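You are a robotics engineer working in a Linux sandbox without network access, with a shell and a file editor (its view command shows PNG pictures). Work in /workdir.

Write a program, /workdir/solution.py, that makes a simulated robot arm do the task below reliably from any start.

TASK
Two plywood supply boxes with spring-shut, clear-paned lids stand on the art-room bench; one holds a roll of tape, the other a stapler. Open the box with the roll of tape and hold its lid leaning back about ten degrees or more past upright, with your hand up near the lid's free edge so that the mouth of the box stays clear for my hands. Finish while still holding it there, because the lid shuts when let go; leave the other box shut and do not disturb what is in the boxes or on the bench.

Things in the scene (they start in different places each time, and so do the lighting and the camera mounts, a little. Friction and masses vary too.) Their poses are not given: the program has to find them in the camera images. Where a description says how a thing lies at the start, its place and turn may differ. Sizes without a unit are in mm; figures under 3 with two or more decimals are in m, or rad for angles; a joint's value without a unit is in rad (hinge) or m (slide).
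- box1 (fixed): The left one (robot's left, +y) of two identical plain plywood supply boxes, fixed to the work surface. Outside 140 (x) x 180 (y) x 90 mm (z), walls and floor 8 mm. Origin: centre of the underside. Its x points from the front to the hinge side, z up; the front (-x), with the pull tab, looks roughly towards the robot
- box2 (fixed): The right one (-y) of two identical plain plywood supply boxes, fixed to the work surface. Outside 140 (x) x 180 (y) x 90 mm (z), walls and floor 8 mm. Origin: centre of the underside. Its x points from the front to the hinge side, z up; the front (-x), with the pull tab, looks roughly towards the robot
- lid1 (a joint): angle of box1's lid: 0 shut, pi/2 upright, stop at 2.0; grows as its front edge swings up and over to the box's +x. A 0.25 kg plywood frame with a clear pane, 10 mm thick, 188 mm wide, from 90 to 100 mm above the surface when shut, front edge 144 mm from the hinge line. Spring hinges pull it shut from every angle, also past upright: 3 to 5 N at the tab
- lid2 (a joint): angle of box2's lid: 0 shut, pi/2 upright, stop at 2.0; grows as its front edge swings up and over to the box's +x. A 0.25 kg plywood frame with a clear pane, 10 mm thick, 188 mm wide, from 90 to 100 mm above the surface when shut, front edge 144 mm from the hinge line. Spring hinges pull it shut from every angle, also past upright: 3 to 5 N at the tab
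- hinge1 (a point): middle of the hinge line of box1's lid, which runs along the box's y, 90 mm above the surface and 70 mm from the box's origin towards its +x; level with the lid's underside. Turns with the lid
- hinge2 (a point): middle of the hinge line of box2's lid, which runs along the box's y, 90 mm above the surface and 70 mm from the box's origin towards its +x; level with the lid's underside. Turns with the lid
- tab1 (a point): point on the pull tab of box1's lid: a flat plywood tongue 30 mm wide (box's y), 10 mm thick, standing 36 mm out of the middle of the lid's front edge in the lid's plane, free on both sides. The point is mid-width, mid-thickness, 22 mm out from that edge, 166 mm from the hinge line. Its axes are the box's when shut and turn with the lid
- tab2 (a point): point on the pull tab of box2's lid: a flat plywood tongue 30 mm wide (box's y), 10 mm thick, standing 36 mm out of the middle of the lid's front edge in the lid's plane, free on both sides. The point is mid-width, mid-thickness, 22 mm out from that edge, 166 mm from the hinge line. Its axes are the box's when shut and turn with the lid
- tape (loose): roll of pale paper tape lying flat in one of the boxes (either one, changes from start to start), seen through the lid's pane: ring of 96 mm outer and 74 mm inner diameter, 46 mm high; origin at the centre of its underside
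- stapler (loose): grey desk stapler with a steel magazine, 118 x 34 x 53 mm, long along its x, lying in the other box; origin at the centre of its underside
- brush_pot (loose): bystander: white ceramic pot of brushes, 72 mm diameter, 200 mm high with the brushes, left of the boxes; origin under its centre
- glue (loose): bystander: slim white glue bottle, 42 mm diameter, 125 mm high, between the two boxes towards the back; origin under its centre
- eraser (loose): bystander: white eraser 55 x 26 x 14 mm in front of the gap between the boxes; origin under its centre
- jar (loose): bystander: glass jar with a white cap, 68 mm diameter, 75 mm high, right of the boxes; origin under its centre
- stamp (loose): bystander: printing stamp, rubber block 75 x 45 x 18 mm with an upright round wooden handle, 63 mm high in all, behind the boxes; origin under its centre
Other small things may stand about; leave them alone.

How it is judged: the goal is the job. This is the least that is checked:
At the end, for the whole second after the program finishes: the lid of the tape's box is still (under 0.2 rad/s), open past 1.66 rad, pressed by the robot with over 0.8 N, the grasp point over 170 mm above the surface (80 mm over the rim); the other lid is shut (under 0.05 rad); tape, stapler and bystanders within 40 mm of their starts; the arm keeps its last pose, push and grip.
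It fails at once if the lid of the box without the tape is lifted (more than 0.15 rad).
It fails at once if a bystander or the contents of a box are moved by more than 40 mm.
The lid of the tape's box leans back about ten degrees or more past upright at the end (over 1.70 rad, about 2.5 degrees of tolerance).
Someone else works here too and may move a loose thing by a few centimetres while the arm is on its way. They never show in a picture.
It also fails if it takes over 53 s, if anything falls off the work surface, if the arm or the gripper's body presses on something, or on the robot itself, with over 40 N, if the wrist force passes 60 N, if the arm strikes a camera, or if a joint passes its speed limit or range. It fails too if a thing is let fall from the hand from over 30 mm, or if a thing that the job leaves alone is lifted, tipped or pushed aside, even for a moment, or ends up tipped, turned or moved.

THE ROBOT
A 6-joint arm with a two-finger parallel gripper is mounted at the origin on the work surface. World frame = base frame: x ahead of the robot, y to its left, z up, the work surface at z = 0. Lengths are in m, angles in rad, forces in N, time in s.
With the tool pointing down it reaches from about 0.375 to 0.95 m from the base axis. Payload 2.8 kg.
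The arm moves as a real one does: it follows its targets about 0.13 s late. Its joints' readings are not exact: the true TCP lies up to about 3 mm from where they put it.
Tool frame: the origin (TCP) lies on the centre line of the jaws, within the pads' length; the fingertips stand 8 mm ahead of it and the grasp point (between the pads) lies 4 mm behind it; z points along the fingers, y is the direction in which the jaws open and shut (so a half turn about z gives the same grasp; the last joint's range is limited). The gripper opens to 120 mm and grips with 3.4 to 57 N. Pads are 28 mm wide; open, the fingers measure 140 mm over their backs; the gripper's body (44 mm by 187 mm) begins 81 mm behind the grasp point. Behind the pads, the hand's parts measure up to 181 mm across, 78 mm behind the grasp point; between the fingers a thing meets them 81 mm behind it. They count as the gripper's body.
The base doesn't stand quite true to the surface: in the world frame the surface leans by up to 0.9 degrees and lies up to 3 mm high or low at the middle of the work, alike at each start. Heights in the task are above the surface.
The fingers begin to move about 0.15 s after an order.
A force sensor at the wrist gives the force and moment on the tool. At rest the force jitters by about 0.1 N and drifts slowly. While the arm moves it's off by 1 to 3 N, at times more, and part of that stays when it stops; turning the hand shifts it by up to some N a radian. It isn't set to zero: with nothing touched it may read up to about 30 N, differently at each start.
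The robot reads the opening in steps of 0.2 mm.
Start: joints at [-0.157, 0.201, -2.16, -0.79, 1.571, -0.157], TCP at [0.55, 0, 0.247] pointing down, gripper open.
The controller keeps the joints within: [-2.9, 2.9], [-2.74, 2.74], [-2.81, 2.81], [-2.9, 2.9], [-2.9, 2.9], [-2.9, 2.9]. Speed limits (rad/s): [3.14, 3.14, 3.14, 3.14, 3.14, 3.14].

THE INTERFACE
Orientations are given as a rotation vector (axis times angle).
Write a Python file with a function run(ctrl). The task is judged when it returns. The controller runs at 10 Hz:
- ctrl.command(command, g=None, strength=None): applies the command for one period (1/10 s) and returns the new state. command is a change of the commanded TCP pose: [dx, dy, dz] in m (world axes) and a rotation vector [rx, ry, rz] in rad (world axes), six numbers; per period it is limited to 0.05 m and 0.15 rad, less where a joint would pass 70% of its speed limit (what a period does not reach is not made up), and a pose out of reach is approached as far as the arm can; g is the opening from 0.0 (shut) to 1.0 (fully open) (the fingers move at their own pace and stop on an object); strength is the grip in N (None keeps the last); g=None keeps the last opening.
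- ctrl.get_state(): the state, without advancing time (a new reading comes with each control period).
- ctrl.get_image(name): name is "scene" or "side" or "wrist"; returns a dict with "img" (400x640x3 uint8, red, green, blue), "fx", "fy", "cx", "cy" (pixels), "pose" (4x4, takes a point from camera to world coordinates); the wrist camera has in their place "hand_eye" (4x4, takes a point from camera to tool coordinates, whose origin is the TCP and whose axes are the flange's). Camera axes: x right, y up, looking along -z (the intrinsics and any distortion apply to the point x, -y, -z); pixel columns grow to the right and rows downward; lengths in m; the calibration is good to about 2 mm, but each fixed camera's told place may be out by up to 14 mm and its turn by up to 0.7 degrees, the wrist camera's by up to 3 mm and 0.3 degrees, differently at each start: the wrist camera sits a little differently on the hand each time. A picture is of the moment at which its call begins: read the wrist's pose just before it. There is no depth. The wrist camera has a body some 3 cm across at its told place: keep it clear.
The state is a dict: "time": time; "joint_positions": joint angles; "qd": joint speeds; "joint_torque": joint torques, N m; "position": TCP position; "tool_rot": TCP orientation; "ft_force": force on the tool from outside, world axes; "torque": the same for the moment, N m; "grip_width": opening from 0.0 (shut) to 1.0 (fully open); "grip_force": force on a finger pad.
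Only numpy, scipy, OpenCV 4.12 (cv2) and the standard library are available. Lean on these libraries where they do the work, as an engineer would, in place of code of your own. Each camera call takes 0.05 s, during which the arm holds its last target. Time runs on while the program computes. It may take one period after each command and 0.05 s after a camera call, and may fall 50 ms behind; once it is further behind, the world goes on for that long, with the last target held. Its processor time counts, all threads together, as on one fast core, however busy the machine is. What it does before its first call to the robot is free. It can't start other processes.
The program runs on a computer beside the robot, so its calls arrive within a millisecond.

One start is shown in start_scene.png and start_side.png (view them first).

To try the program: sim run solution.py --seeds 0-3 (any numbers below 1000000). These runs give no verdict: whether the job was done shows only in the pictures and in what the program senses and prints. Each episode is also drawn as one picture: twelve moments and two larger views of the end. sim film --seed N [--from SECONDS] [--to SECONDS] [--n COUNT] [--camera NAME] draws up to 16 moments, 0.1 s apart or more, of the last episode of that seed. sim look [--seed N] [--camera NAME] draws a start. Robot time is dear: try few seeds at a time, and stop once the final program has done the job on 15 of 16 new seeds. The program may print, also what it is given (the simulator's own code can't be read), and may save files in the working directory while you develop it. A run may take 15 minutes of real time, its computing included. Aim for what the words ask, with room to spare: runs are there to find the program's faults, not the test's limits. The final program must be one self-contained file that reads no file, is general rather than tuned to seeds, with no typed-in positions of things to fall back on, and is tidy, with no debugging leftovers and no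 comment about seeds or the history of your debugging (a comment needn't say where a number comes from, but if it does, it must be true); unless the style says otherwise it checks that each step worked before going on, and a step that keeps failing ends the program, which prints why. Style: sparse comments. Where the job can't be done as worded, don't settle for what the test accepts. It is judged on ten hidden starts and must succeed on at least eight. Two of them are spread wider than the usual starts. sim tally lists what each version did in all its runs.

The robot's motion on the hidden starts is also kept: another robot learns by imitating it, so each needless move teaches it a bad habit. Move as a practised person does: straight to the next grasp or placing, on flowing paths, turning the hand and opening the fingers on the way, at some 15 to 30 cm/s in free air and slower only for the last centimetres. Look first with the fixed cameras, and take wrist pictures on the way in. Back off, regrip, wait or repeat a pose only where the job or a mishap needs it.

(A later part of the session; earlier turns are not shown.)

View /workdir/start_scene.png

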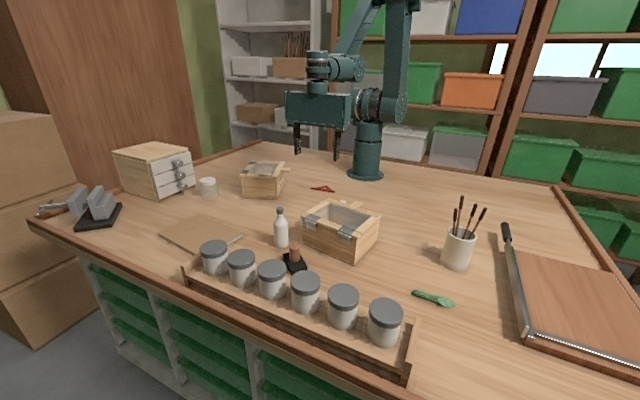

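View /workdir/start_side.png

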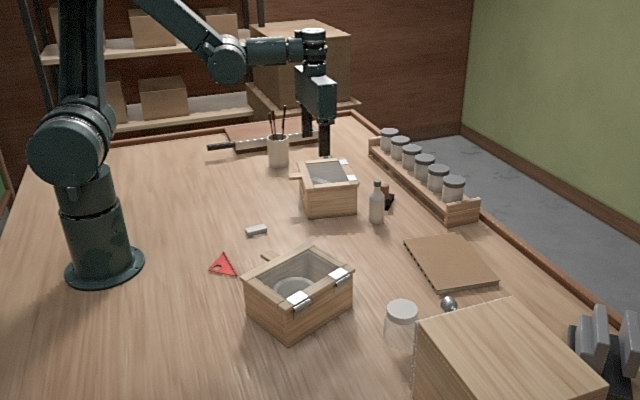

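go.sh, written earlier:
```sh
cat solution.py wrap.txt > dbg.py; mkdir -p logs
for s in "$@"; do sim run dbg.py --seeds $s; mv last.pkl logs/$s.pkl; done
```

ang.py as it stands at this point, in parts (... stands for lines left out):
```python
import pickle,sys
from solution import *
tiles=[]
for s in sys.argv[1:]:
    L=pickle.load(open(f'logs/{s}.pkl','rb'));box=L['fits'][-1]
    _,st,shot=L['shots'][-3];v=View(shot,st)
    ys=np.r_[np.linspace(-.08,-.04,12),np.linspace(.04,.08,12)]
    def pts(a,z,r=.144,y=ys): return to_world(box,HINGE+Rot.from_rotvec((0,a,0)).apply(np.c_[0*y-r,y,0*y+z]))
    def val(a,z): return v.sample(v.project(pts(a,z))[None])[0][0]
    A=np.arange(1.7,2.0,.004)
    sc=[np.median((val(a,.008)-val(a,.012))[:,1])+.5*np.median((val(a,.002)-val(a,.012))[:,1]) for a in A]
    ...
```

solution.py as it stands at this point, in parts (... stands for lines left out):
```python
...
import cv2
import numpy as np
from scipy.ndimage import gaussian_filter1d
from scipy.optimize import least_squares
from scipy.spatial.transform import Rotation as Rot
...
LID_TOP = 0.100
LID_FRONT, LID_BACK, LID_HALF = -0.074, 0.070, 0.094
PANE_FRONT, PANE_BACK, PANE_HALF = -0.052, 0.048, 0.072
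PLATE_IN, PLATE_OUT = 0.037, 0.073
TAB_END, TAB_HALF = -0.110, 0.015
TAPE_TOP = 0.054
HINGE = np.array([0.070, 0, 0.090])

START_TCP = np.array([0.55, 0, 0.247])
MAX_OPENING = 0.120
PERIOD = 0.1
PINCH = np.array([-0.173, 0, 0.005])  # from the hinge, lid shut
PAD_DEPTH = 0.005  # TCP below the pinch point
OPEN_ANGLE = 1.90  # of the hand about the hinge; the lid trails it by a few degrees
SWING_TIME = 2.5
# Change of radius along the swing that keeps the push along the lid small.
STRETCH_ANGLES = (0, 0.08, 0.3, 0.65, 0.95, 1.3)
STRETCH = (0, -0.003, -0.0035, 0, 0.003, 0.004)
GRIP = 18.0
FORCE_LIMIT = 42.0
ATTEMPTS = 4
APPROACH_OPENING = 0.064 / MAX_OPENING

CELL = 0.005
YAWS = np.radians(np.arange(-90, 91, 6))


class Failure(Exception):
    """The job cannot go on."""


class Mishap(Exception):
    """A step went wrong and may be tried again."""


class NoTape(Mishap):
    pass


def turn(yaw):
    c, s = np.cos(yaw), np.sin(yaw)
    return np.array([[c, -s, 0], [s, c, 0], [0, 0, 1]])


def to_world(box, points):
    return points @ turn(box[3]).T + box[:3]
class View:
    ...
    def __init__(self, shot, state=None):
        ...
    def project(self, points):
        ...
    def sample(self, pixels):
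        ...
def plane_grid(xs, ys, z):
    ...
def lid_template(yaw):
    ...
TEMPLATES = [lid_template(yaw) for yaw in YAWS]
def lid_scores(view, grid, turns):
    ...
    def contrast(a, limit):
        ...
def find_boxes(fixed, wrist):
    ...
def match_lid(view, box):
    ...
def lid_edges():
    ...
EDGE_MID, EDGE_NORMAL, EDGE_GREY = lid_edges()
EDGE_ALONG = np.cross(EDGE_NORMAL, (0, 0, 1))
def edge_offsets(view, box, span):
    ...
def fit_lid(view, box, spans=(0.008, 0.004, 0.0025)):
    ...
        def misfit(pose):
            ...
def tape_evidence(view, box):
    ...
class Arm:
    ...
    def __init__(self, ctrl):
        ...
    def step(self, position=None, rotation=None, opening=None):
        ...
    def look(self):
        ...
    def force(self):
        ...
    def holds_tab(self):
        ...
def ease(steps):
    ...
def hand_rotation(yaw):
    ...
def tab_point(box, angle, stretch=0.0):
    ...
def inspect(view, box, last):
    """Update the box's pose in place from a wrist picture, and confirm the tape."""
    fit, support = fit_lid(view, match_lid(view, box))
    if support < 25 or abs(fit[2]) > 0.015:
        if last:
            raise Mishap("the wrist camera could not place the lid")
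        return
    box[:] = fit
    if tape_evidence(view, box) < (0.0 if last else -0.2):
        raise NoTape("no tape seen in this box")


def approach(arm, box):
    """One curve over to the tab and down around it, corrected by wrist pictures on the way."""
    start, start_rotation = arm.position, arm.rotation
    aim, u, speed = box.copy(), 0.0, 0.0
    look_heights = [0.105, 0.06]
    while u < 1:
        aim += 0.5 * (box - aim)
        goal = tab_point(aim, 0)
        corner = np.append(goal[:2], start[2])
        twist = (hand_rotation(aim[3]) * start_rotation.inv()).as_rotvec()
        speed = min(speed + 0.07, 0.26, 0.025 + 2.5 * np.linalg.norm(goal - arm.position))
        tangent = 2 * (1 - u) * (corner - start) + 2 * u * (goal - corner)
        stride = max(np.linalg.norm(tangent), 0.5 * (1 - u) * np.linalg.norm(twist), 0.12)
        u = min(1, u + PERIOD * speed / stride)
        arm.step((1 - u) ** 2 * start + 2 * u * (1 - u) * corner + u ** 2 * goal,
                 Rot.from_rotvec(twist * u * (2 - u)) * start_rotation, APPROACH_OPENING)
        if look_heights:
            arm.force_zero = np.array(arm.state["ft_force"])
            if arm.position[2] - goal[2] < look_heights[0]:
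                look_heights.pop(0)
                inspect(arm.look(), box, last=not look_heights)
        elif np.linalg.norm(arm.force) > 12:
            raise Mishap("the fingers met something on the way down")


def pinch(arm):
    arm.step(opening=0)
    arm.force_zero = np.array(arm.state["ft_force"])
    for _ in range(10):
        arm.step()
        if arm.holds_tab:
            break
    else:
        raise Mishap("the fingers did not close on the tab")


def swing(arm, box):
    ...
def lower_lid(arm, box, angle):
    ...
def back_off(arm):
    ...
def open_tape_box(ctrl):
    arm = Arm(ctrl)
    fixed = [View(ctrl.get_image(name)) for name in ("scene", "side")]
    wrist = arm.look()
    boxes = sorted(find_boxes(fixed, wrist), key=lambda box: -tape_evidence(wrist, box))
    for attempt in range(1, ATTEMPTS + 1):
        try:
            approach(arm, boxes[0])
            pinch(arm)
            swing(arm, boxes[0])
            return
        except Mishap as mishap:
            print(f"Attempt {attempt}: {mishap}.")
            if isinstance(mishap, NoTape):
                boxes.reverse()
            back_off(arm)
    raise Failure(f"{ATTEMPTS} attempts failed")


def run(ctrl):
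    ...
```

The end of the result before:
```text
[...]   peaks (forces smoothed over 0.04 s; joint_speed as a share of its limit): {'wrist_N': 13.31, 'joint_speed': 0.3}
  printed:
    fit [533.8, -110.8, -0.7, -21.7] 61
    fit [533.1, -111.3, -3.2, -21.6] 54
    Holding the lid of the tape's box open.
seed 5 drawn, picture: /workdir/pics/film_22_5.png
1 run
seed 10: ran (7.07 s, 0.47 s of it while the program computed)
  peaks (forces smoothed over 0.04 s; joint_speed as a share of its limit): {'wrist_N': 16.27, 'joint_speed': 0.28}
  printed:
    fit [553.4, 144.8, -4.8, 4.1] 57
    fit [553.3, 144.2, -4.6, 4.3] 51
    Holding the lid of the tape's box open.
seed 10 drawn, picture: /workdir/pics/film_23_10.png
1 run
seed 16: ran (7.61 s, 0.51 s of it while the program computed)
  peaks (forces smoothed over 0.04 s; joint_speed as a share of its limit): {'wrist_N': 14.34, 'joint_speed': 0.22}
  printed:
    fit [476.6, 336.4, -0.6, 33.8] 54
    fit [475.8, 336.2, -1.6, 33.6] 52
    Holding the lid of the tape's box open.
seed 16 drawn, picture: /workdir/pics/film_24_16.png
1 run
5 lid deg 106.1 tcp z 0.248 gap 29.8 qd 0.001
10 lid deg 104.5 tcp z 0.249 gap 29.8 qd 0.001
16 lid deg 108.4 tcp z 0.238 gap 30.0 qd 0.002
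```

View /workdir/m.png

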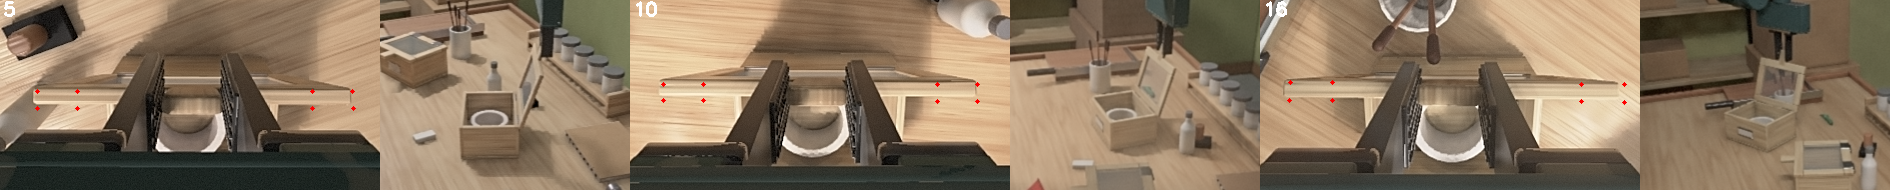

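```bash
cd /workdir; python3 - <<'E'
import pickle
from solution import *
L=pickle.load(open('logs/16.pkl','rb'));box=L['fits'][-1]
_,st,sh=L['shots'][-3];v=View(sh,st)
for px in ((293,234),(240,222)):
    d=v.pose[:3,:3]@np.array([(px[0]-sh['cx'])/sh['fx'],-(px[1]-sh['cy'])/sh['fy'],-1]);e=v.pose[:3,3]
    for z in(.18,.2):
        p=(e+d*(z-e[2])/d[2]-box[:3])@turn(box[3])-HINGE;print((p*1e3).round(), 'lid face at 108/105:',[round(p[2]*1e3*np.tan(np.radians(a))+10.4) for a in(18,15)])
ims=[x[2]['img'] for x in L['shots'][-3:]]
cv2.imwrite('m.png',np.hstack([ims[0],cv2.resize(ims[1][130:330,300:620],None,fx=2,fy=2),cv2.resize(ims[2][30:230,120:440],None,fx=2,fy=2)])[...,::-1])
E
```

View /workdir/m.png

```text
[51. 16. 92.] lid face at 108/105: [40, 35]
[ 58.  15. 112.] lid face at 108/105: [47, 40]
[60. 52. 92.] lid face at 108/105: [40, 35]
[ 66.  47. 112.] lid face at 108/105: [47, 40]
```

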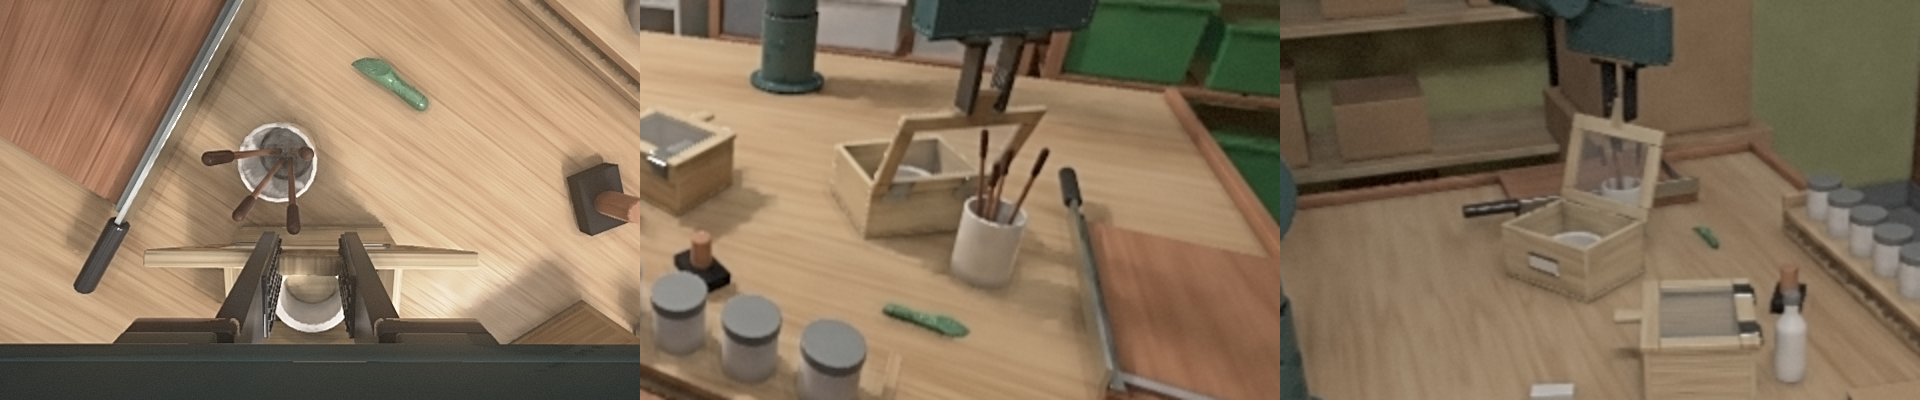

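```bash
cd /workdir; python3 - <<'E'
s=open('solution.py').read()
s=s.replace("OPEN_ANGLE = 1.90  # of the hand about the hinge; the lid trails it by a few degrees","OPEN_ANGLE = 1.85  # the lid trails this by some 3 degrees; tall things may stand close behind it")
s=s.replace('''

class NoTape(Mishap):
    pass
''','').replace("raise NoTape(","raise Mishap(").replace("inspect(","check_box(").replace("(0.0 if last else -0.2)","(0.1 if last else -0.2)")
a=s.index("    wrist = arm.look()\n    boxes = sorted");b=s.index('    raise Failure(f"{ATTEMPTS}')
s=s[:a]+'''    for attempt in range(1, ATTEMPTS + 1):
        wrist = arm.look()
        box = max(find_boxes(fixed, wrist), key=lambda found: tape_evidence(wrist, found))
        try:
            approach(arm, box)
            pinch(arm)
            swing(arm, box)
            return
        except Mishap as mishap:
            print(f"Attempt {attempt}: {mishap}.")
            back_off(arm)
'''+s[b:]
s=s.replace('''        if arm.holds_tab:
            break
    else:
        raise Mishap("the fingers did not close on the tab")''','''        if arm.holds_tab:
            return
    raise Mishap("the fingers did not close on the tab")''')
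s=s.replace("\nCELL = 0.005\n","CELL = 0.005\n").replace("CELL = 0.005\n","\nCELL = 0.005\n")
open('solution.py','w').write(s)
E
cat solution.py; bash go.sh $(seq 1000 1007) | grep -v -e drawn -e '1 run' -e printed; python3 ang.py $(seq 1000 1007)
```

View /workdir/m.png

```text
"""Find the box with the tape, pinch its pull tab by the sides and swing the lid past upright.

The hand keeps its orientation during the swing; the tab pivots between the pads.
"""
import cv2
import numpy as np
from scipy.ndimage import gaussian_filter1d
from scipy.optimize import least_squares
from scipy.spatial.transform import Rotation as Rot

cv2.setNumThreads(1)

# Box frame: origin under the box's centre, x towards the hinge.
LID_TOP = 0.100
LID_FRONT, LID_BACK, LID_HALF = -0.074, 0.070, 0.094
PANE_FRONT, PANE_BACK, PANE_HALF = -0.052, 0.048, 0.072
PLATE_IN, PLATE_OUT = 0.037, 0.073
TAB_END, TAB_HALF = -0.110, 0.015
TAPE_TOP = 0.054
HINGE = np.array([0.070, 0, 0.090])

START_TCP = np.array([0.55, 0, 0.247])
MAX_OPENING = 0.120
PERIOD = 0.1
PINCH = np.array([-0.173, 0, 0.005])  # from the hinge, lid shut
PAD_DEPTH = 0.005  # TCP below the pinch point
OPEN_ANGLE = 1.85  # the lid trails this by some 3 degrees; tall things may stand close behind it
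SWING_TIME = 2.5
# Change of radius along the swing that keeps the push along the lid small.
STRETCH_ANGLES = (0, 0.08, 0.3, 0.65, 0.95, 1.3)
STRETCH = (0, -0.003, -0.0035, 0, 0.003, 0.004)
GRIP = 18.0
FORCE_LIMIT = 42.0
ATTEMPTS = 4
APPROACH_OPENING = 0.064 / MAX_OPENING

CELL = 0.005
YAWS = np.radians(np.arange(-90, 91, 6))


class Failure(Exception):
    """The job cannot go on."""


class Mishap(Exception):
    """A step went wrong and may be tried again."""


def turn(yaw):
    c, s = np.cos(yaw), np.sin(yaw)
    return np.array([[c, -s, 0], [s, c, 0], [0, 0, 1]])


def to_world(box, points):
    return points @ turn(box[3]).T + box[:3]


class View:
    """A calibrated picture, with the robot's hand masked out of it."""

    def __init__(self, shot, state=None):
        self.focal = np.array([shot["fx"], shot["fy"]])
        self.centre = np.array([shot["cx"], shot["cy"]])
        self.log = cv2.log(shot["img"].astype(np.float32) + 8)
        self.clear = np.ones(self.log.shape[:2], np.uint8)
        if "pose" in shot:
            self.pose = np.asarray(shot["pose"])
            return
        tool = np.eye(4)
        tool[:3, :3] = Rot.from_rotvec(state["tool_rot"]).as_matrix()
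        tool[:3, 3] = state["position"]
        self.pose = tool @ np.asarray(shot["hand_eye"])
        gap = state["grip_width"] * MAX_OPENING / 2
        fingers = [((-0.018, 0.018), (s * (gap - 0.004), s * (gap + 0.015)), (-0.085, 0.011)) for s in (-1, 1)]
        for part in fingers + [((-0.03, 0.022), (-0.1, 0.1), (-0.12, -0.083))]:
            corners = np.stack(np.meshgrid(*part), -1).reshape(-1, 3) @ tool[:3, :3].T + tool[:3, 3]
            cv2.fillConvexPoly(self.clear, cv2.convexHull(self.project(corners).astype(np.int32)), 0)

    def project(self, points):
        q = (points - self.pose[:3, 3]) @ self.pose[:3, :3]
        return self.centre + self.focal * q[..., :2] * (1, -1) / np.maximum(-q[..., 2:], 1e-3)

    def sample(self, pixels):
        """Log colours at a 2-D array of pixels, and which of them are in clear view."""
        pixels = pixels.astype(np.float32)
        return (cv2.remap(self.log, pixels, None, cv2.INTER_LINEAR, borderMode=cv2.BORDER_REPLICATE),
                cv2.remap(self.clear, pixels, None, cv2.INTER_NEAREST) > 0)


def plane_grid(xs, ys, z):
    return np.stack(np.meshgrid(xs, ys, [z], indexing="ij"), -1)[:, :, 0]


def lid_template(yaw):
    """Zero-mean kernels for a lid's greyness and for its brightness."""
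    axis = np.arange(-72, 73) * CELL / 3
    x, y, _ = np.moveaxis(plane_grid(axis, axis, 0) @ turn(yaw), -1, 0)
    y = abs(y)
    lid = (x > LID_FRONT) & (x < LID_BACK) & (y < LID_HALF)
    pane = (x > PANE_FRONT) & (x < PANE_BACK) & (y < PANE_HALF)
    core = (x > PANE_FRONT + 0.02) & (x < PANE_BACK - 0.02) & (y < PANE_HALF - 0.02)
    plates = lid & (x >= PANE_BACK) & (y > PLATE_IN) & (y < PLATE_OUT)
    masks = (lid & ~pane & ~plates, pane + 2.0 * plates - 0.7 * core, pane & ~core)
    masks = [cv2.blur(m.astype(np.float32), (3, 3))[::3, ::3] for m in masks]
    wood, grey, rim = (m / m.sum() for m in masks)
    return grey - wood, wood - rim


TEMPLATES = [lid_template(yaw) for yaw in YAWS]


def lid_scores(view, grid, turns):
    """How much the picture looks like a lid, per yaw index and grid point."""
    colour, clear = view.sample(view.project(grid))
    if not clear.any():
        return np.zeros((len(turns),) + clear.shape, np.float32)
    weight = clear.astype(np.float32)

    def contrast(a, limit):
        mean = cv2.blur(a * weight, (13, 13)) / (cv2.blur(weight, (13, 13)) + 1e-6)
        return np.clip((a - mean) / limit, -1, 1) * weight

    grey = contrast(colour[..., 2] - colour[..., 0], 0.1)
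    bright = contrast(colour[..., 0], 0.15)
    return np.array([cv2.filter2D(grey, -1, TEMPLATES[k][0], borderType=cv2.BORDER_CONSTANT)
                     + cv2.filter2D(bright, -1, TEMPLATES[k][1], borderType=cv2.BORDER_CONSTANT)
                     for k in turns]) / 4


def find_boxes(fixed, wrist):
    """Rough poses (x, y, z, yaw) of the two best lids within reach that face the robot."""
    grid = plane_grid(np.arange(0.2, 0.9, CELL), np.arange(-0.62, 0.62, CELL), LID_TOP)
    turns = range(len(YAWS))
    # A fixed camera's calibration error shifts its picture of a lid by some centimetres.
    slack = cv2.getStructuringElement(cv2.MORPH_ELLIPSE, (17, 17))
    votes = np.array([[cv2.GaussianBlur(cv2.dilate(score, slack), (0, 0), 2.5)
                       for score in lid_scores(view, grid, turns)] for view in fixed])
    total = votes.sum(0) + 0.5 * votes.min(0) + lid_scores(wrist, grid, turns)
    total[:, np.linalg.norm(grid[..., :2], axis=-1) > 0.83] = 0
    total[abs(YAWS[:, None, None] - np.arctan2(grid[..., 1], grid[..., 0])) > np.radians(70)] = 0
    boxes = []
    for _ in range(2):
        k, i, j = np.unravel_index(total.argmax(), total.shape)
        boxes.append(np.array([*grid[i, j, :2], 0, YAWS[k]]))
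        if total[k, i, j] < 0.3:
            raise Failure("could not find both boxes")
        total[:, np.linalg.norm(grid - grid[i, j], axis=-1) < 0.17] = 0
    return boxes


def match_lid(view, box):
    """The best template match near a rough pose."""
    axis = np.arange(-34, 35) * CELL
    grid = plane_grid(box[0] + axis, box[1] + axis, LID_TOP + box[2])
    turns = np.flatnonzero(abs(YAWS - box[3]) < 0.23)
    scores = lid_scores(view, grid, turns)[:, 25:-25, 25:-25]
    k, i, j = np.unravel_index(scores.argmax(), scores.shape)
    return np.array([*grid[i + 25, j + 25, :2], box[2], YAWS[turns[k]]])


def lid_edges():
    """Short pieces of the lid's top edges: middle, normal, and whether grey lies along the normal."""
    lines = [((PANE_FRONT, -PANE_HALF), (PANE_FRONT, PANE_HALF), (1, 0), True),
             ((PANE_BACK, -PLATE_IN), (PANE_BACK, PLATE_IN), (-1, 0), True),
             ((LID_BACK, -PLATE_IN), (LID_BACK, PLATE_IN), (1, 0), False),
             ((TAB_END, -TAB_HALF), (TAB_END, TAB_HALF), (-1, 0), False)]
    for s in (-1, 1):
        lines += [((PANE_FRONT, s * PANE_HALF), (PANE_BACK, s * PANE_HALF), (0, -s), True),
                  ((PANE_BACK, s * PLATE_IN), (LID_BACK, s * PLATE_IN), (0, s), True),
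                  ((PANE_BACK, s * PLATE_OUT), (LID_BACK, s * PLATE_OUT), (0, -s), True),
                  ((LID_FRONT, s * LID_HALF), (LID_BACK, s * LID_HALF), (0, s), False),
                  ((LID_FRONT, s * TAB_HALF), (LID_FRONT, s * LID_HALF), (-1, 0), False),
                  ((TAB_END, s * TAB_HALF), (LID_FRONT, s * TAB_HALF), (0, s), False)]
    pieces = []
    for a, b, normal, grey in lines:
        count = int(np.hypot(*np.subtract(a, b)) / 0.014)
        for p in np.linspace(a, b, 2 * count + 1)[1::2]:
            pieces.append(((*p, LID_TOP), (*normal, 0), grey))
    return [np.array(column) for column in zip(*pieces)]


EDGE_MID, EDGE_NORMAL, EDGE_GREY = lid_edges()
EDGE_ALONG = np.cross(EDGE_NORMAL, (0, 0, 1))


def edge_offsets(view, box, span):
    """Per edge piece, how far along its normal the picture's edge lies, and whether one was seen."""
    step = 0.0005
    across = np.arange(-span - 0.002, span + 0.0021, step)
    along = np.linspace(-0.006, 0.006, 7)
    points = (EDGE_MID[:, None, None] + along[:, None, None] * EDGE_ALONG[:, None, None]
              + across[:, None] * EDGE_NORMAL[:, None, None])
    colour, clear = view.sample(view.project(to_world(box, points.reshape(len(points), -1, 3))))
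    profile = colour.reshape(points.shape).mean(1)
    slope = gaussian_filter1d(profile, 1.3, axis=1, order=1)[:, 4:-4] * 2
    across = across[4:-4]
    greying = slope[..., 2] - slope[..., 0]
    change = np.linalg.norm(slope, axis=-1) / 2
    strength = np.where(EDGE_GREY[:, None], np.maximum(greying, 0) + change, abs(greying) + change)
    best = (strength * np.exp(-0.5 * (across / span) ** 2)).argmax(1)
    seen = clear.all(1) & (strength[np.arange(len(best)), best] > 0.02)
    return across[best], seen


def fit_lid(view, box, spans=(0.008, 0.004, 0.0025)):
    """Refine a pose on the lid's edges; also returns how many edge pieces agree with it."""
    eye = view.pose[:3, 3]
    for span in spans:
        offset, seen = edge_offsets(view, box, span)
        if seen.sum() < 12:
            return box, 0
        rays = to_world(box, EDGE_MID + offset[:, None] * EDGE_NORMAL)[seen] - eye

        def misfit(pose):
            hits = eye + rays * (LID_TOP + pose[2] - eye[2]) / rays[:, 2:]
            gaps = ((hits - pose[:3]) @ turn(pose[3]) - EDGE_MID[seen]) * EDGE_NORMAL[seen]
            return np.append(gaps.sum(1), 0.15 * pose[2]) * 1000

        fit = least_squares(misfit, box, loss="cauchy", f_scale=span * 250, x_scale=(1, 1, 1, 10), max_nfev=12)
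        box = fit.x
    return box, int((abs(fit.fun[:-1]) < 1.2).sum())


def tape_evidence(view, box):
    """Positive if a pale ring shows through the pane, negative if none does, near zero if hidden."""
    angles = np.linspace(0, 2 * np.pi, 36, endpoint=False)
    spokes = np.stack([np.cos(angles), np.sin(angles), 0 * angles], -1)
    centres = plane_grid(np.arange(-0.021, 0.022, 0.003), np.arange(-0.039, 0.04, 0.003), TAPE_TOP).reshape(-1, 1, 3)
    eye = (view.pose[:3, 3] - box[:3]) @ turn(box[3])
    pale, seen = [], True
    for radius in (0.033, 0.0425, 0.052):
        points = centres + radius * spokes
        colour, clear = view.sample(view.project(to_world(box, points)))
        x, y, _ = np.moveaxis(points + (eye - points) * (LID_TOP - TAPE_TOP) / (eye[2] - TAPE_TOP), -1, 0)
        seen = seen & clear & (x > PANE_FRONT) & (x < PANE_BACK) & (abs(y) < PANE_HALF)
        pale.append(colour[..., 2])
    ridge = np.minimum(pale[1] - pale[2], pale[1] - pale[0] + 0.06)
    votes = (np.clip(ridge / 0.1, 0, 1) - 0.5) * 2 * seen
    return votes.mean(1).max() - 0.3 * seen.mean()


class Arm:
    """Keeps the commanded pose, so that moves can be given as absolute poses."""

    def __init__(self, ctrl):
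        self.ctrl = ctrl
        self.state = ctrl.get_state()
        self.position = START_TCP
        self.rotation = hand_rotation(0)
        self.force_zero = np.array(self.state["ft_force"])

    def step(self, position=None, rotation=None, opening=None):
        position = self.position if position is None else position
        rotation = self.rotation if rotation is None else rotation
        change = np.append(position - self.position, (rotation * self.rotation.inv()).as_rotvec())
        self.state = self.ctrl.command(change, g=opening, strength=GRIP)
        self.position, self.rotation = position, rotation

    def look(self):
        state = self.ctrl.get_state()
        return View(self.ctrl.get_image("wrist"), state)

    @property
    def force(self):
        return self.state["ft_force"] - self.force_zero

    @property
    def holds_tab(self):
        gap = self.state["grip_width"] * MAX_OPENING
        return abs(gap - 2 * TAB_HALF) < 0.004 and self.state["grip_force"] > GRIP / 2


def ease(steps):
    t = np.linspace(0, 1, steps + 1)[1:]
    return t * t * (3 - 2 * t)


def hand_rotation(yaw):
    return Rot.from_euler("xyz", (np.pi, 0, yaw))


def tab_point(box, angle, stretch=0.0):
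    """Where the TCP holds the tab when the lid stands at this angle."""
    return to_world(box, HINGE + Rot.from_rotvec((0, angle, 0)).apply(PINCH - (stretch, 0, 0))) - (0, 0, PAD_DEPTH)


def check_box(view, box, last):
    """Update the box's pose in place from a wrist picture, and confirm the tape."""
    fit, support = fit_lid(view, match_lid(view, box))
    if support < 25 or abs(fit[2]) > 0.015:
        if last:
            raise Mishap("the wrist camera could not place the lid")
        return
    box[:] = fit
    if tape_evidence(view, box) < (0.1 if last else -0.2):
        raise Mishap("no tape seen in this box")


def approach(arm, box):
    """One curve over to the tab and down around it, corrected by wrist pictures on the way."""
    start, start_rotation = arm.position, arm.rotation
    aim, u, speed = box.copy(), 0.0, 0.0
    look_heights = [0.105, 0.06]
    while u < 1:
        aim += 0.5 * (box - aim)
        goal = tab_point(aim, 0)
        corner = np.append(goal[:2], start[2])
        twist = (hand_rotation(aim[3]) * start_rotation.inv()).as_rotvec()
        speed = min(speed + 0.07, 0.26, 0.025 + 2.5 * np.linalg.norm(goal - arm.position))
        tangent = 2 * (1 - u) * (corner - start) + 2 * u * (goal - corner)
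        stride = max(np.linalg.norm(tangent), 0.5 * (1 - u) * np.linalg.norm(twist), 0.12)
        u = min(1, u + PERIOD * speed / stride)
        arm.step((1 - u) ** 2 * start + 2 * u * (1 - u) * corner + u ** 2 * goal,
                 Rot.from_rotvec(twist * u * (2 - u)) * start_rotation, APPROACH_OPENING)
        if look_heights:
            arm.force_zero = np.array(arm.state["ft_force"])
            if arm.position[2] - goal[2] < look_heights[0]:
                look_heights.pop(0)
                check_box(arm.look(), box, last=not look_heights)
        elif np.linalg.norm(arm.force) > 12:
            raise Mishap("the fingers met something on the way down")


def pinch(arm):
    arm.step(opening=0)
    arm.force_zero = np.array(arm.state["ft_force"])
    for _ in range(10):
        arm.step()
        if arm.holds_tab:
            return
    raise Mishap("the fingers did not close on the tab")


def swing(arm, box):
    """Follow the hinge's arc, yielding to side load; radial error slides out between the pads."""
    sideways = turn(box[3])[:, 1]
    give = 0.0
    for angle in np.append(OPEN_ANGLE * ease(round(SWING_TIME / PERIOD)), [OPEN_ANGLE] * 3):
        load = arm.force @ sideways
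        give = np.clip(give + 1.2e-4 * (load - np.clip(load, -1.5, 1.5)), -0.01, 0.01)
        arm.step(tab_point(box, angle, np.interp(angle, STRETCH_ANGLES, STRETCH)) + give * sideways)
        if not arm.holds_tab:
            raise Mishap("the tab slipped out of the fingers")
        if np.linalg.norm(arm.force) > FORCE_LIMIT:
            lower_lid(arm, box, angle)
            raise Mishap("the lid jammed")
    if np.linalg.norm(arm.state["position"] - arm.position) > 0.01:
        raise Failure("the arm did not reach the end of the swing")


def lower_lid(arm, box, angle):
    offset = arm.position - tab_point(box, angle)
    for t in ease(6 + round(10 * angle)):
        arm.step(tab_point(box, angle * (1 - t)) + offset * (1 - t))


def back_off(arm):
    for _ in range(3):
        arm.step(opening=APPROACH_OPENING)
    start = arm.position
    rise = max(START_TCP[2] - start[2], 0)
    for t in ease(3 + round(rise / 0.02)):
        arm.step(start + (0, 0, rise * t))


def open_tape_box(ctrl):
    arm = Arm(ctrl)
    fixed = [View(ctrl.get_image(name)) for name in ("scene", "side")]
    for attempt in range(1, ATTEMPTS + 1):
        wrist = arm.look()
        box = max(find_boxes(fixed, wrist), key=lambda found: tape_evidence(wrist, found))
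        try:
            approach(arm, box)
            pinch(arm)
            swing(arm, box)
            return
        except Mishap as mishap:
            print(f"Attempt {attempt}: {mishap}.")
            back_off(arm)
    raise Failure(f"{ATTEMPTS} attempts failed")


def run(ctrl):
    try:
        open_tape_box(ctrl)
        print("Holding the lid of the tape's box open.")
    except Failure as failure:
        print(f"Stopped: {failure}.")
seed 1000: ran (6.88 s, 0.48 s of it while the program computed)
  peaks (forces smoothed over 0.04 s; joint_speed as a share of its limit): {'wrist_N': 13.4, 'joint_speed': 0.27}
      tape [0.56, 0.205, 0.0, 0.0] -0.37
      tape [0.575, -0.09, 0.0, 0.0] 0.57
    fit [574.0, -92.3, 1.6, 1.4] 57
      tape [0.574, -0.092, 0.002, 0.025] 0.71
    fit [572.7, -92.4, 0.5, 1.3] 54
      tape [0.573, -0.092, 0.001, 0.023] 0.72
    Holding the lid of the tape's box open.
seed 1001: ran (7.29 s, 0.49 s of it while the program computed)
  peaks (forces smoothed over 0.04 s; joint_speed as a share of its limit): {'wrist_N': 12.93, 'joint_speed': 0.28}
      tape [0.585, -0.175, 0.0, -0.105] -0.18
      tape [0.5, 0.265, 0.0, 0.628] 0.4
    fit [495.9, 263.4, -4.9, 36.9] 49
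      tape [0.496, 0.263, -0.005, 0.644] 0.76
    fit [497.0, 262.1, -4.8, 36.5] 49
      tape [0.497, 0.262, -0.005, 0.638] 0.75
    Holding the lid of the tape's box open.
seed 1002: ran (7.27 s, 0.47 s of it while the program computed)
  peaks (forces smoothed over 0.04 s; joint_speed as a share of its limit): {'wrist_N': 14.73, 'joint_speed': 0.23}
      tape [0.51, 0.135, 0.0, 0.314] -0.21
      tape [0.525, -0.26, 0.0, -0.524] 0.48
    fit [524.7, -260.7, 1.0, -31.1] 48
      tape [0.525, -0.261, 0.001, -0.543] 0.61
    fit [525.0, -259.5, -1.2, -30.9] 42
      tape [0.525, -0.26, -0.001, -0.539] 0.71
    Holding the lid of the tape's box open.
seed 1003: ran (7.07 s, 0.47 s of it while the program computed)
  peaks (forces smoothed over 0.04 s; joint_speed as a share of its limit): {'wrist_N': 12.22, 'joint_speed': 0.24}
      tape [0.535, 0.18, 0.0, 0.419] -0.02
      tape [0.575, -0.175, 0.0, -0.209] 0.77
    fit [573.9, -175.6, -0.6, -10.8] 56
      tape [0.574, -0.176, -0.001, -0.188] 0.75
    fit [573.7, -175.6, -0.6, -10.6] 53
      tape [0.574, -0.176, -0.001, -0.185] 0.74
    Holding the lid of the tape's box open.
seed 1004: ran (7.07 s, 0.47 s of it while the program computed)
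  peaks (forces smoothed over 0.04 s; joint_speed as a share of its limit): {'wrist_N': 12.6, 'joint_speed': 0.31}
      tape [0.505, -0.26, 0.0, -0.314] -0.15
      tape [0.525, 0.12, 0.0, 0.105] 0.43
    fit [524.1, 116.9, 1.2, 8.2] 62
      tape [0.524, 0.117, 0.001, 0.144] 0.7
    fit [524.0, 116.8, 0.8, 8.2] 51
      tape [0.524, 0.117, 0.001, 0.142] 0.74
    Holding the lid of the tape's box open.
seed 1005: ran (7.04 s, 0.54 s of it while the program computed)
  peaks (forces smoothed over 0.04 s; joint_speed as a share of its limit): {'wrist_N': 13.23, 'joint_speed': 0.31}
      tape [0.615, 0.24, 0.0, 0.105] -0.27
      tape [0.505, -0.16, 0.0, -0.628] 0.45
    fit [504.0, -160.8, 0.1, -37.5] 49
      tape [0.504, -0.161, 0.0, -0.654] 0.74
    fit [504.6, -159.5, 0.3, -37.0] 50
      tape [0.505, -0.159, 0.0, -0.646] 0.74
    Holding the lid of the tape's box open.
seed 1006: ran (7.19 s, 0.49 s of it while the program computed)
  peaks (forces smoothed over 0.04 s; joint_speed as a share of its limit): {'wrist_N': 12.7, 'joint_speed': 0.31}
      tape [0.5, 0.195, 0.0, 0.524] 0.47
      tape [0.5, -0.255, 0.0, -0.524] -0.29
    fit [497.3, 197.2, -4.5, 27.2] 54
      tape [0.497, 0.197, -0.005, 0.475] 0.75
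    fit [496.7, 196.6, -5.2, 27.0] 53
      tape [0.497, 0.197, -0.005, 0.471] 0.74
    Holding the lid of the tape's box open.
seed 1007: ran (7.27 s, 0.47 s of it while the program computed)
  peaks (forces smoothed over 0.04 s; joint_speed as a share of its limit): {'wrist_N': 13.34, 'joint_speed': 0.22}
      tape [0.56, 0.235, 0.0, 0.105] 0.44
      tape [0.505, -0.24, 0.0, -0.733] -0.27
    fit [556.0, 234.5, 0.6, 4.3] 62
      tape [0.556, 0.234, 0.001, 0.074] 0.66
    fit [555.6, 234.3, -0.2, 3.9] 55
      tape [0.556, 0.234, -0.0, 0.067] 0.49
    Holding the lid of the tape's box open.
1000 lid deg 104.3 tcp z 0.25 gap 29.8 qd 0.003
1001 lid deg 104.0 tcp z 0.244 gap 29.8 qd 0.002
1002 lid deg 104.7 tcp z 0.249 gap 30.0 qd 0.004
1003 lid deg 103.1 tcp z 0.25 gap 29.8 qd 0.001
1004 lid deg 102.4 tcp z 0.252 gap 29.8 qd 0.001
1005 lid deg 103.8 tcp z 0.25 gap 29.8 qd 0.002
1006 lid deg 104.5 tcp z 0.243 gap 30.0 qd 0.002
1007 lid deg 104.3 tcp z 0.248 gap 30.0 qd 0.004
```

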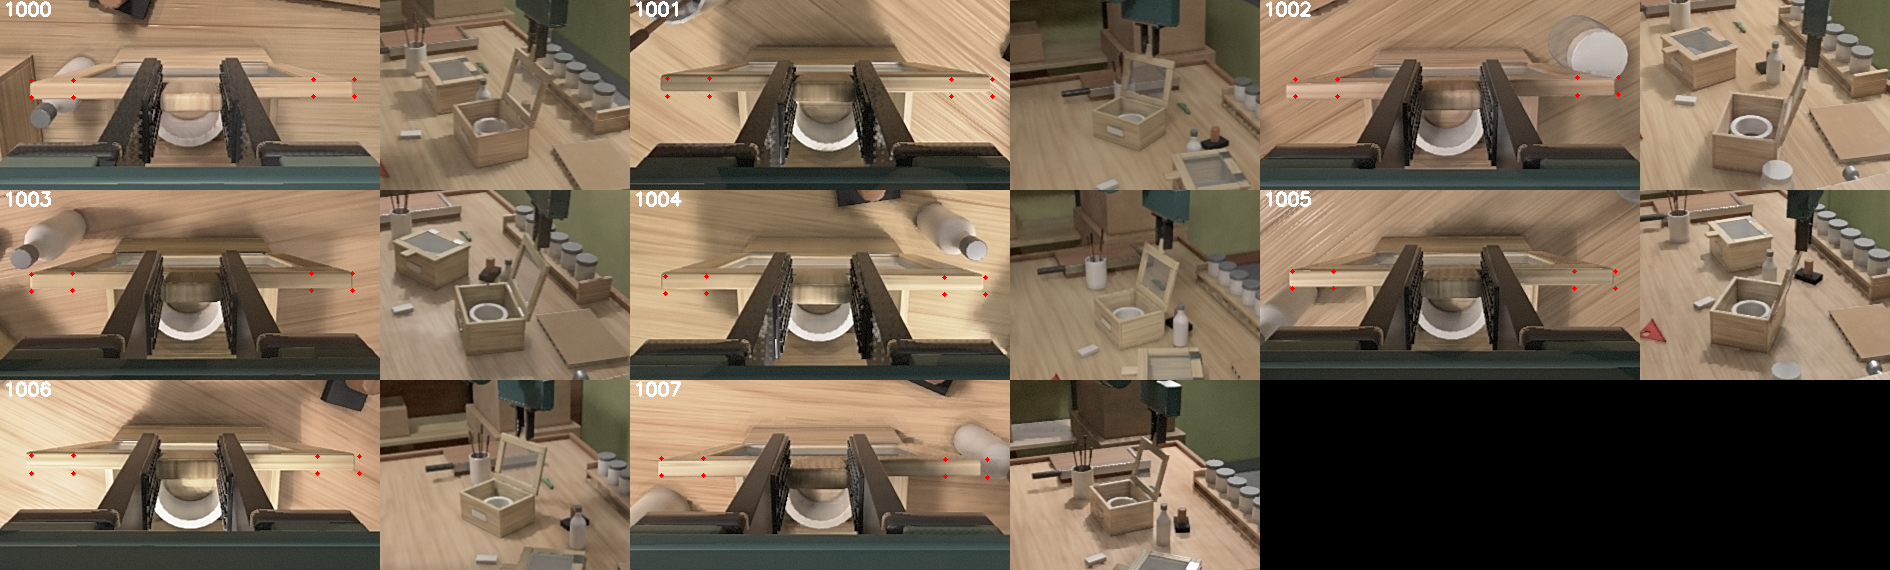

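```bash
cd /workdir; sed -i 's/trails this by some 3 degrees/trails this by about 2 degrees/' solution.py; bash go.sh $(seq 1008 1015) | grep -v -e drawn -e '1 run' -e printed -e '  tape'; python3 ang.py $(seq 1008 1015)
python3 - <<'E'
import pickle,cv2,numpy as np
t=[]
for s in range(1000,1016):
    L=pickle.load(open(f'logs/{s}.pkl','rb'));a=L['shots'][0][2]['img'];b=L['shots'][-2][2]['img']
    d=cv2.absdiff(cv2.GaussianBlur(a,(3,3),0),cv2.GaussianBlur(b,(3,3),0)).max(2)>28
    im=b.copy();im[d]=im[d]*.5+np.array([127,0,127]);t.append(im[110:320,130:600])
cv2.imwrite('m2.png',np.vstack([np.hstack(t[i:i+4]) for i in range(0,16,4)])[...,::-1])
E
```

View /workdir/m.png

View /workdir/m2.png

```text
seed 1008: ran (6.83 s, 0.43 s of it while the program computed)
  peaks (forces smoothed over 0.04 s; joint_speed as a share of its limit): {'wrist_N': 11.15, 'joint_speed': 0.33}
    fit [510.7, -42.6, 2.9, -25.1] 60
    fit [509.5, -42.0, 1.2, -24.9] 52
    Holding the lid of the tape's box open.
seed 1009: ran (7.07 s, 0.47 s of it while the program computed)
  peaks (forces smoothed over 0.04 s; joint_speed as a share of its limit): {'wrist_N': 11.94, 'joint_speed': 0.31}
    fit [500.6, -181.8, -0.8, -37.2] 55
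    fit [501.0, -181.8, -1.3, -37.2] 54
    Holding the lid of the tape's box open.
seed 1010: ran (7.11 s, 0.51 s of it while the program computed)
  peaks (forces smoothed over 0.04 s; joint_speed as a share of its limit): {'wrist_N': 17.45, 'joint_speed': 0.24}
    fit [571.2, -170.2, -2.2, -0.1] 56
    fit [570.8, -170.0, -5.7, -0.3] 42
    Holding the lid of the tape's box open.
seed 1011: ran (7.15 s, 0.45 s of it while the program computed)
  peaks (forces smoothed over 0.04 s; joint_speed as a share of its limit): {'wrist_N': 16.85, 'joint_speed': 0.32}
    fit [522.5, 125.4, -0.3, -32.4] 59
    fit [522.0, 125.6, -0.6, -32.3] 55
    Holding the lid of the tape's box open.
seed 1012: ran (7.12 s, 0.42 s of it while the program computed)
  peaks (forces smoothed over 0.04 s; joint_speed as a share of its limit): {'wrist_N': 11.87, 'joint_speed': 0.26}
    fit [498.6, -247.4, -0.4, -43.2] 52
    fit [498.9, -247.4, -1.1, -43.4] 47
    Holding the lid of the tape's box open.
seed 1013: ran (7.4 s, 0.5 s of it while the program computed)
  peaks (forces smoothed over 0.04 s; joint_speed as a share of its limit): {'wrist_N': 13.7, 'joint_speed': 0.19}
    fit [554.9, -293.9, 1.3, -21.7] 55
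    fit [555.5, -294.0, 0.7, -21.2] 44
    Holding the lid of the tape's box open.
seed 1014: ran (7.19 s, 0.49 s of it while the program computed)
  peaks (forces smoothed over 0.04 s; joint_speed as a share of its limit): {'wrist_N': 14.45, 'joint_speed': 0.21}
    fit [578.9, -181.8, 0.4, 5.5] 56
    fit [577.9, -181.7, -1.9, 5.8] 49
    Holding the lid of the tape's box open.
seed 1015: ran (7.22 s, 0.53 s of it while the program computed)
  peaks (forces smoothed over 0.04 s; joint_speed as a share of its limit): {'wrist_N': 14.81, 'joint_speed': 0.25}
    fit [525.1, 240.2, -1.6, 43.3] 53
    fit [524.7, 240.2, -3.0, 43.2] 53
    Holding the lid of the tape's box open.
1008 lid deg 103.1 tcp z 0.253 gap 29.8 qd 0.001
1009 lid deg 103.8 tcp z 0.25 gap 29.8 qd 0.001
1010 lid deg 105.0 tcp z 0.241 gap 29.8 qd 0.002
1011 lid deg 102.4 tcp z 0.25 gap 30.0 qd 0.001
1012 lid deg 103.8 tcp z 0.25 gap 29.8 qd 0.001
1013 lid deg 103.1 tcp z 0.25 gap 29.8 qd 0.001
1014 lid deg 104.3 tcp z 0.248 gap 29.8 qd 0.003
1015 lid deg 104.0 tcp z 0.246 gap 30.0 qd 0.001
```

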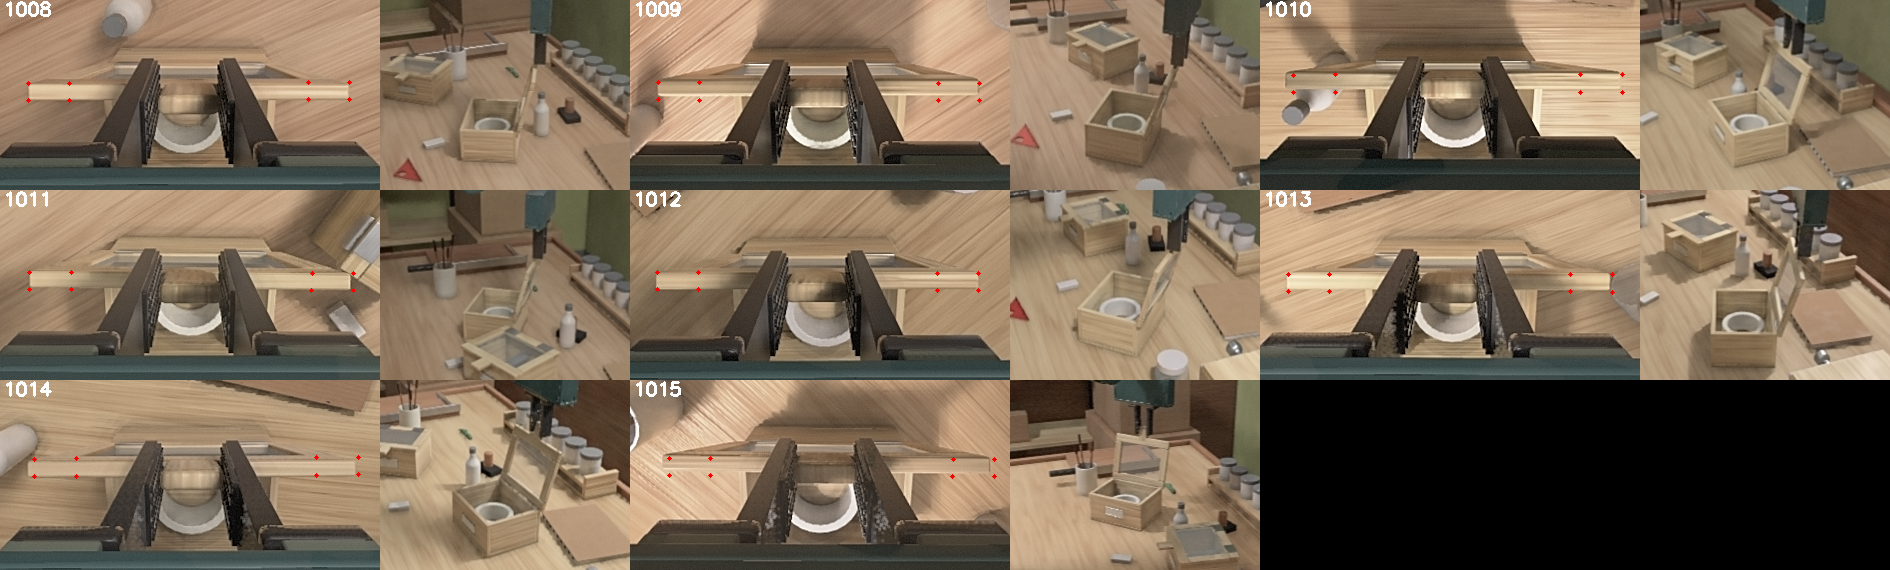

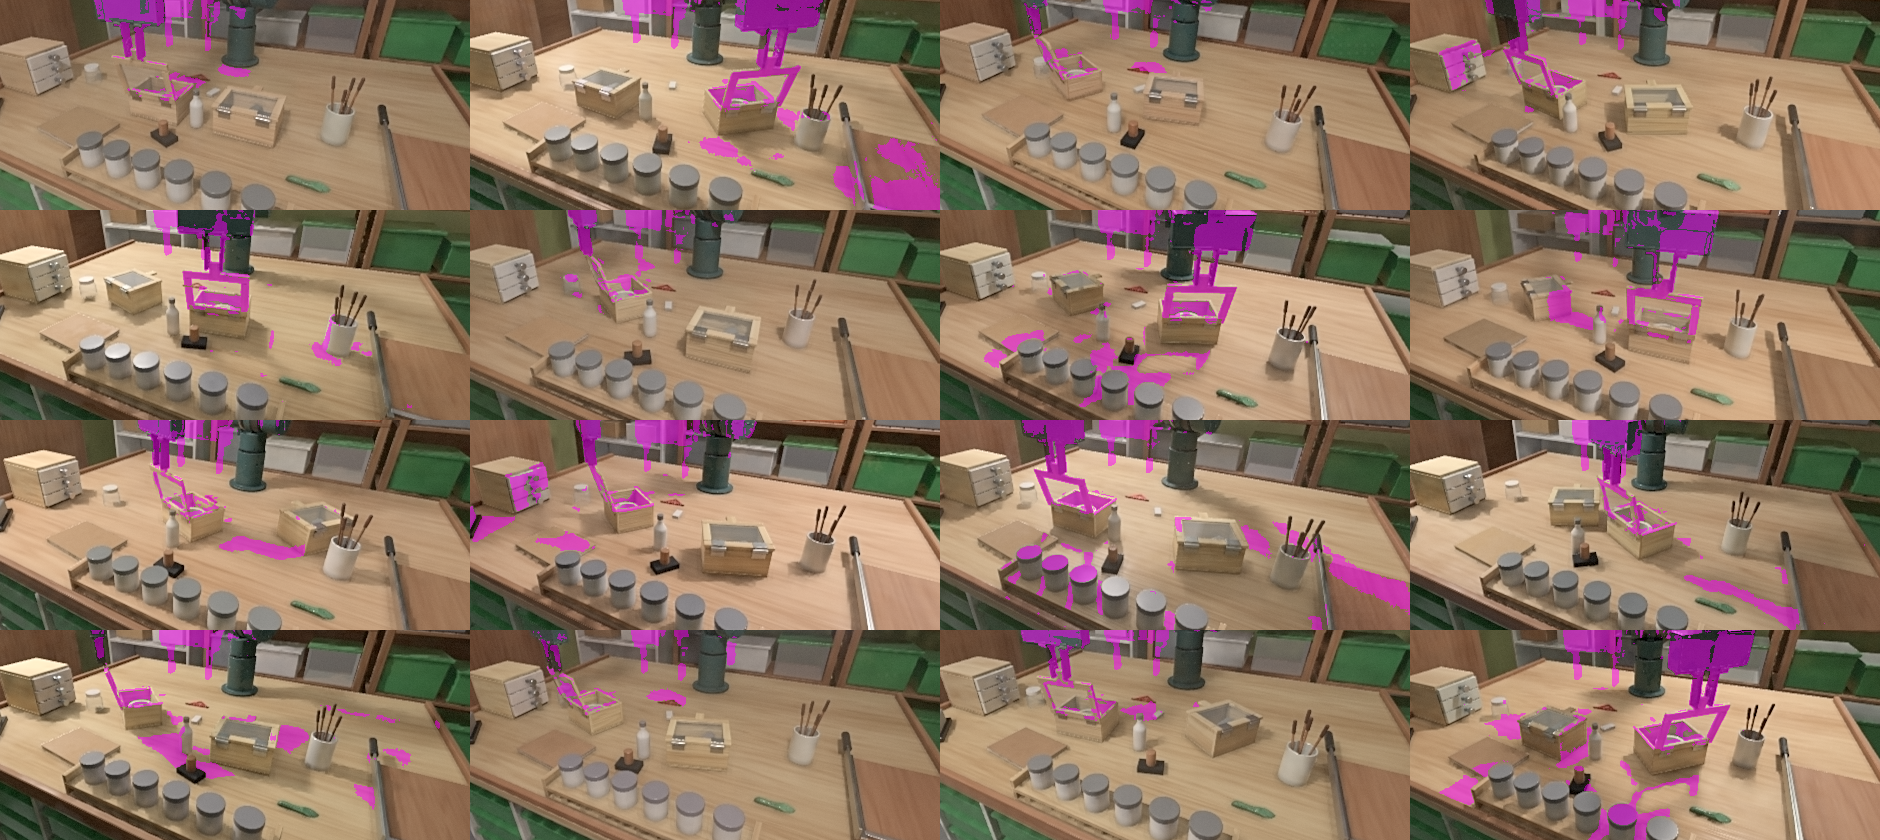

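```bash
cd /workdir; sim run solution.py --seeds 2000 | tee o.txt; cp $(grep -o '/workdir/pics/[^ ]*' o.txt) m.png; sim tally | tail -20
```

View /workdir/m.png

```text
seed 2000: ran (7.6 s, 0.45 s of it while the program computed)
  peaks (forces smoothed over 0.04 s; joint_speed as a share of its limit): {'wrist_N': 12.1, 'joint_speed': 0.2}
  printed:
    Holding the lid of the tape's box open.
seed 2000 drawn, picture: /workdir/pics/film_41_2000.png
1 run
versions 1-1: 2 runs
version 2, probe.py: 10 runs, on seeds 3,5,8-10,16,18,26,31,33; peak wrist force 0 N, highest fall 0 mm, largest shift of a thing to be left alone 0 mm
version 3, dbg.py: 1 runs, on seeds 18; peak wrist force 31 N, highest fall 0 mm, largest shift of a thing to be left alone 0 mm
version 4, dbg.py: 3 runs, on seeds 1,18,26; peak wrist force 26 N, highest fall 0 mm, largest shift of a thing to be left alone 0 mm
version 5, dbg.py: 2 runs, on seeds 9,26; peak wrist force 31 N, highest fall 0 mm, largest shift of a thing to be left alone 0 mm
version 6, dbg.py: 2 runs, on seeds 9,26; peak wrist force 20 N, highest fall 0 mm, largest shift of a thing to be left alone 0 mm
version 7, dbg.py: 1 runs, on seeds 31; peak wrist force 13 N, highest fall 0 mm, largest shift of a thing to be left alone 0 mm
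version 8, dbg.py: 1 runs, on seeds 5; peak wrist force 13 N, highest fall 0 mm, largest shift of a thing to be left alone 0 mm
version 9, dbg.py: 1 runs, on seeds 10; peak wrist force 16 N, highest fall 0 mm, largest shift of a thing to be left alone 0 mm
version 10, dbg.py: 1 runs, on seeds 16; peak wrist force 14 N, highest fall 0 mm, largest shift of a thing to be left alone 0 mm
version 11, dbg.py: 8 runs, on seeds 1000-1007; peak wrist force 15 N, highest fall 0 mm, largest shift of a thing to be left alone 0 mm
version 12, dbg.py: 8 runs, on seeds 1008-1015; peak wrist force 17 N, highest fall 0 mm, largest shift of a thing to be left alone 0 mm
version 13, solution.py as it stands: 1 runs, on seeds 2000; peak wrist force 12 N, highest fall 0 mm, largest shift of a thing to be left alone 0 mm
```

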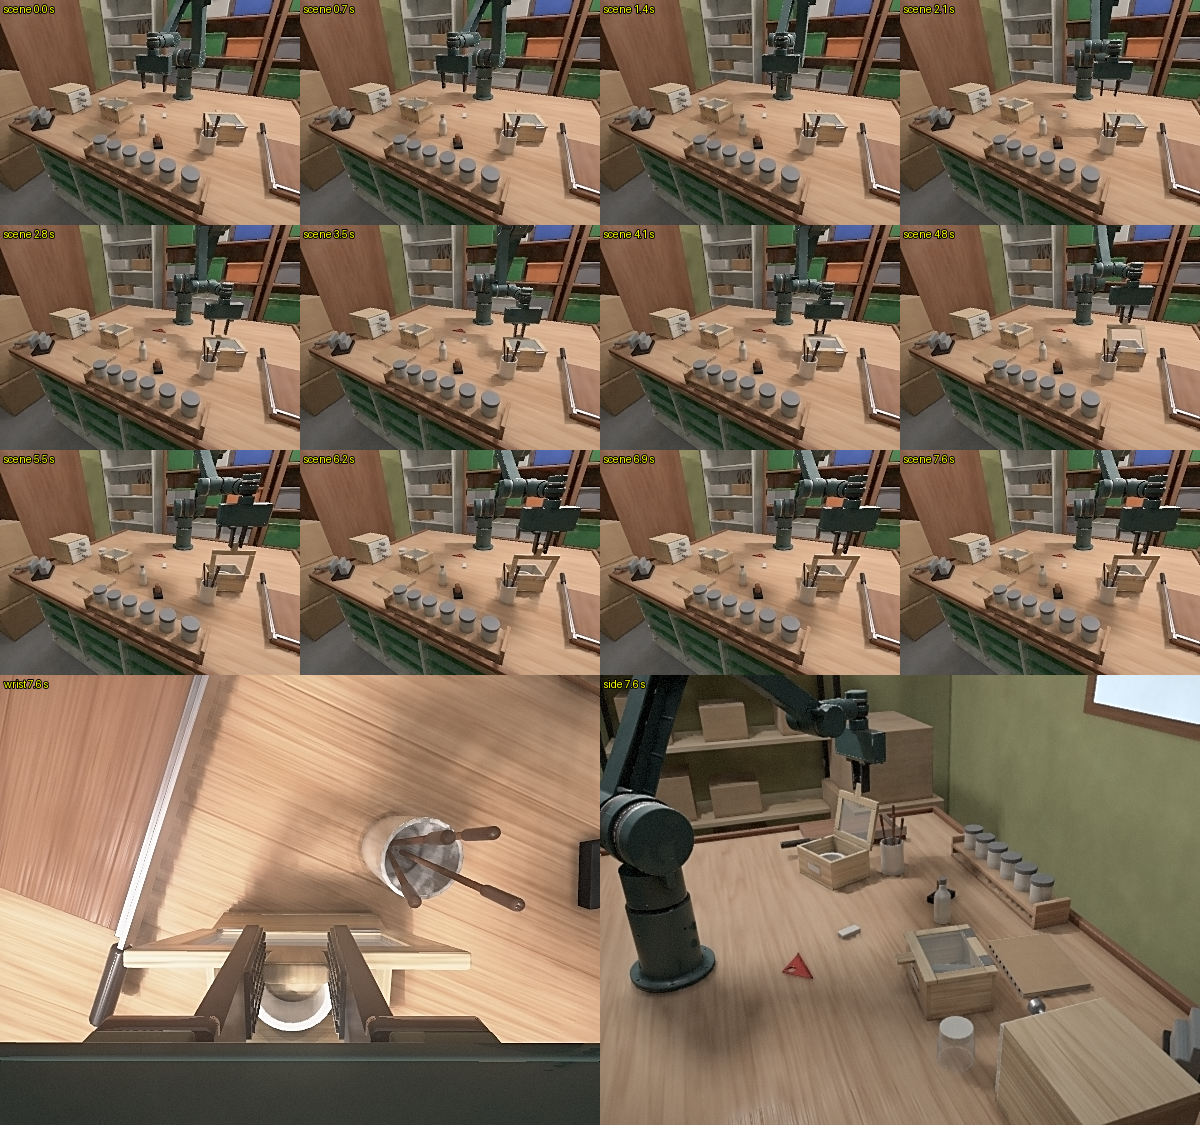

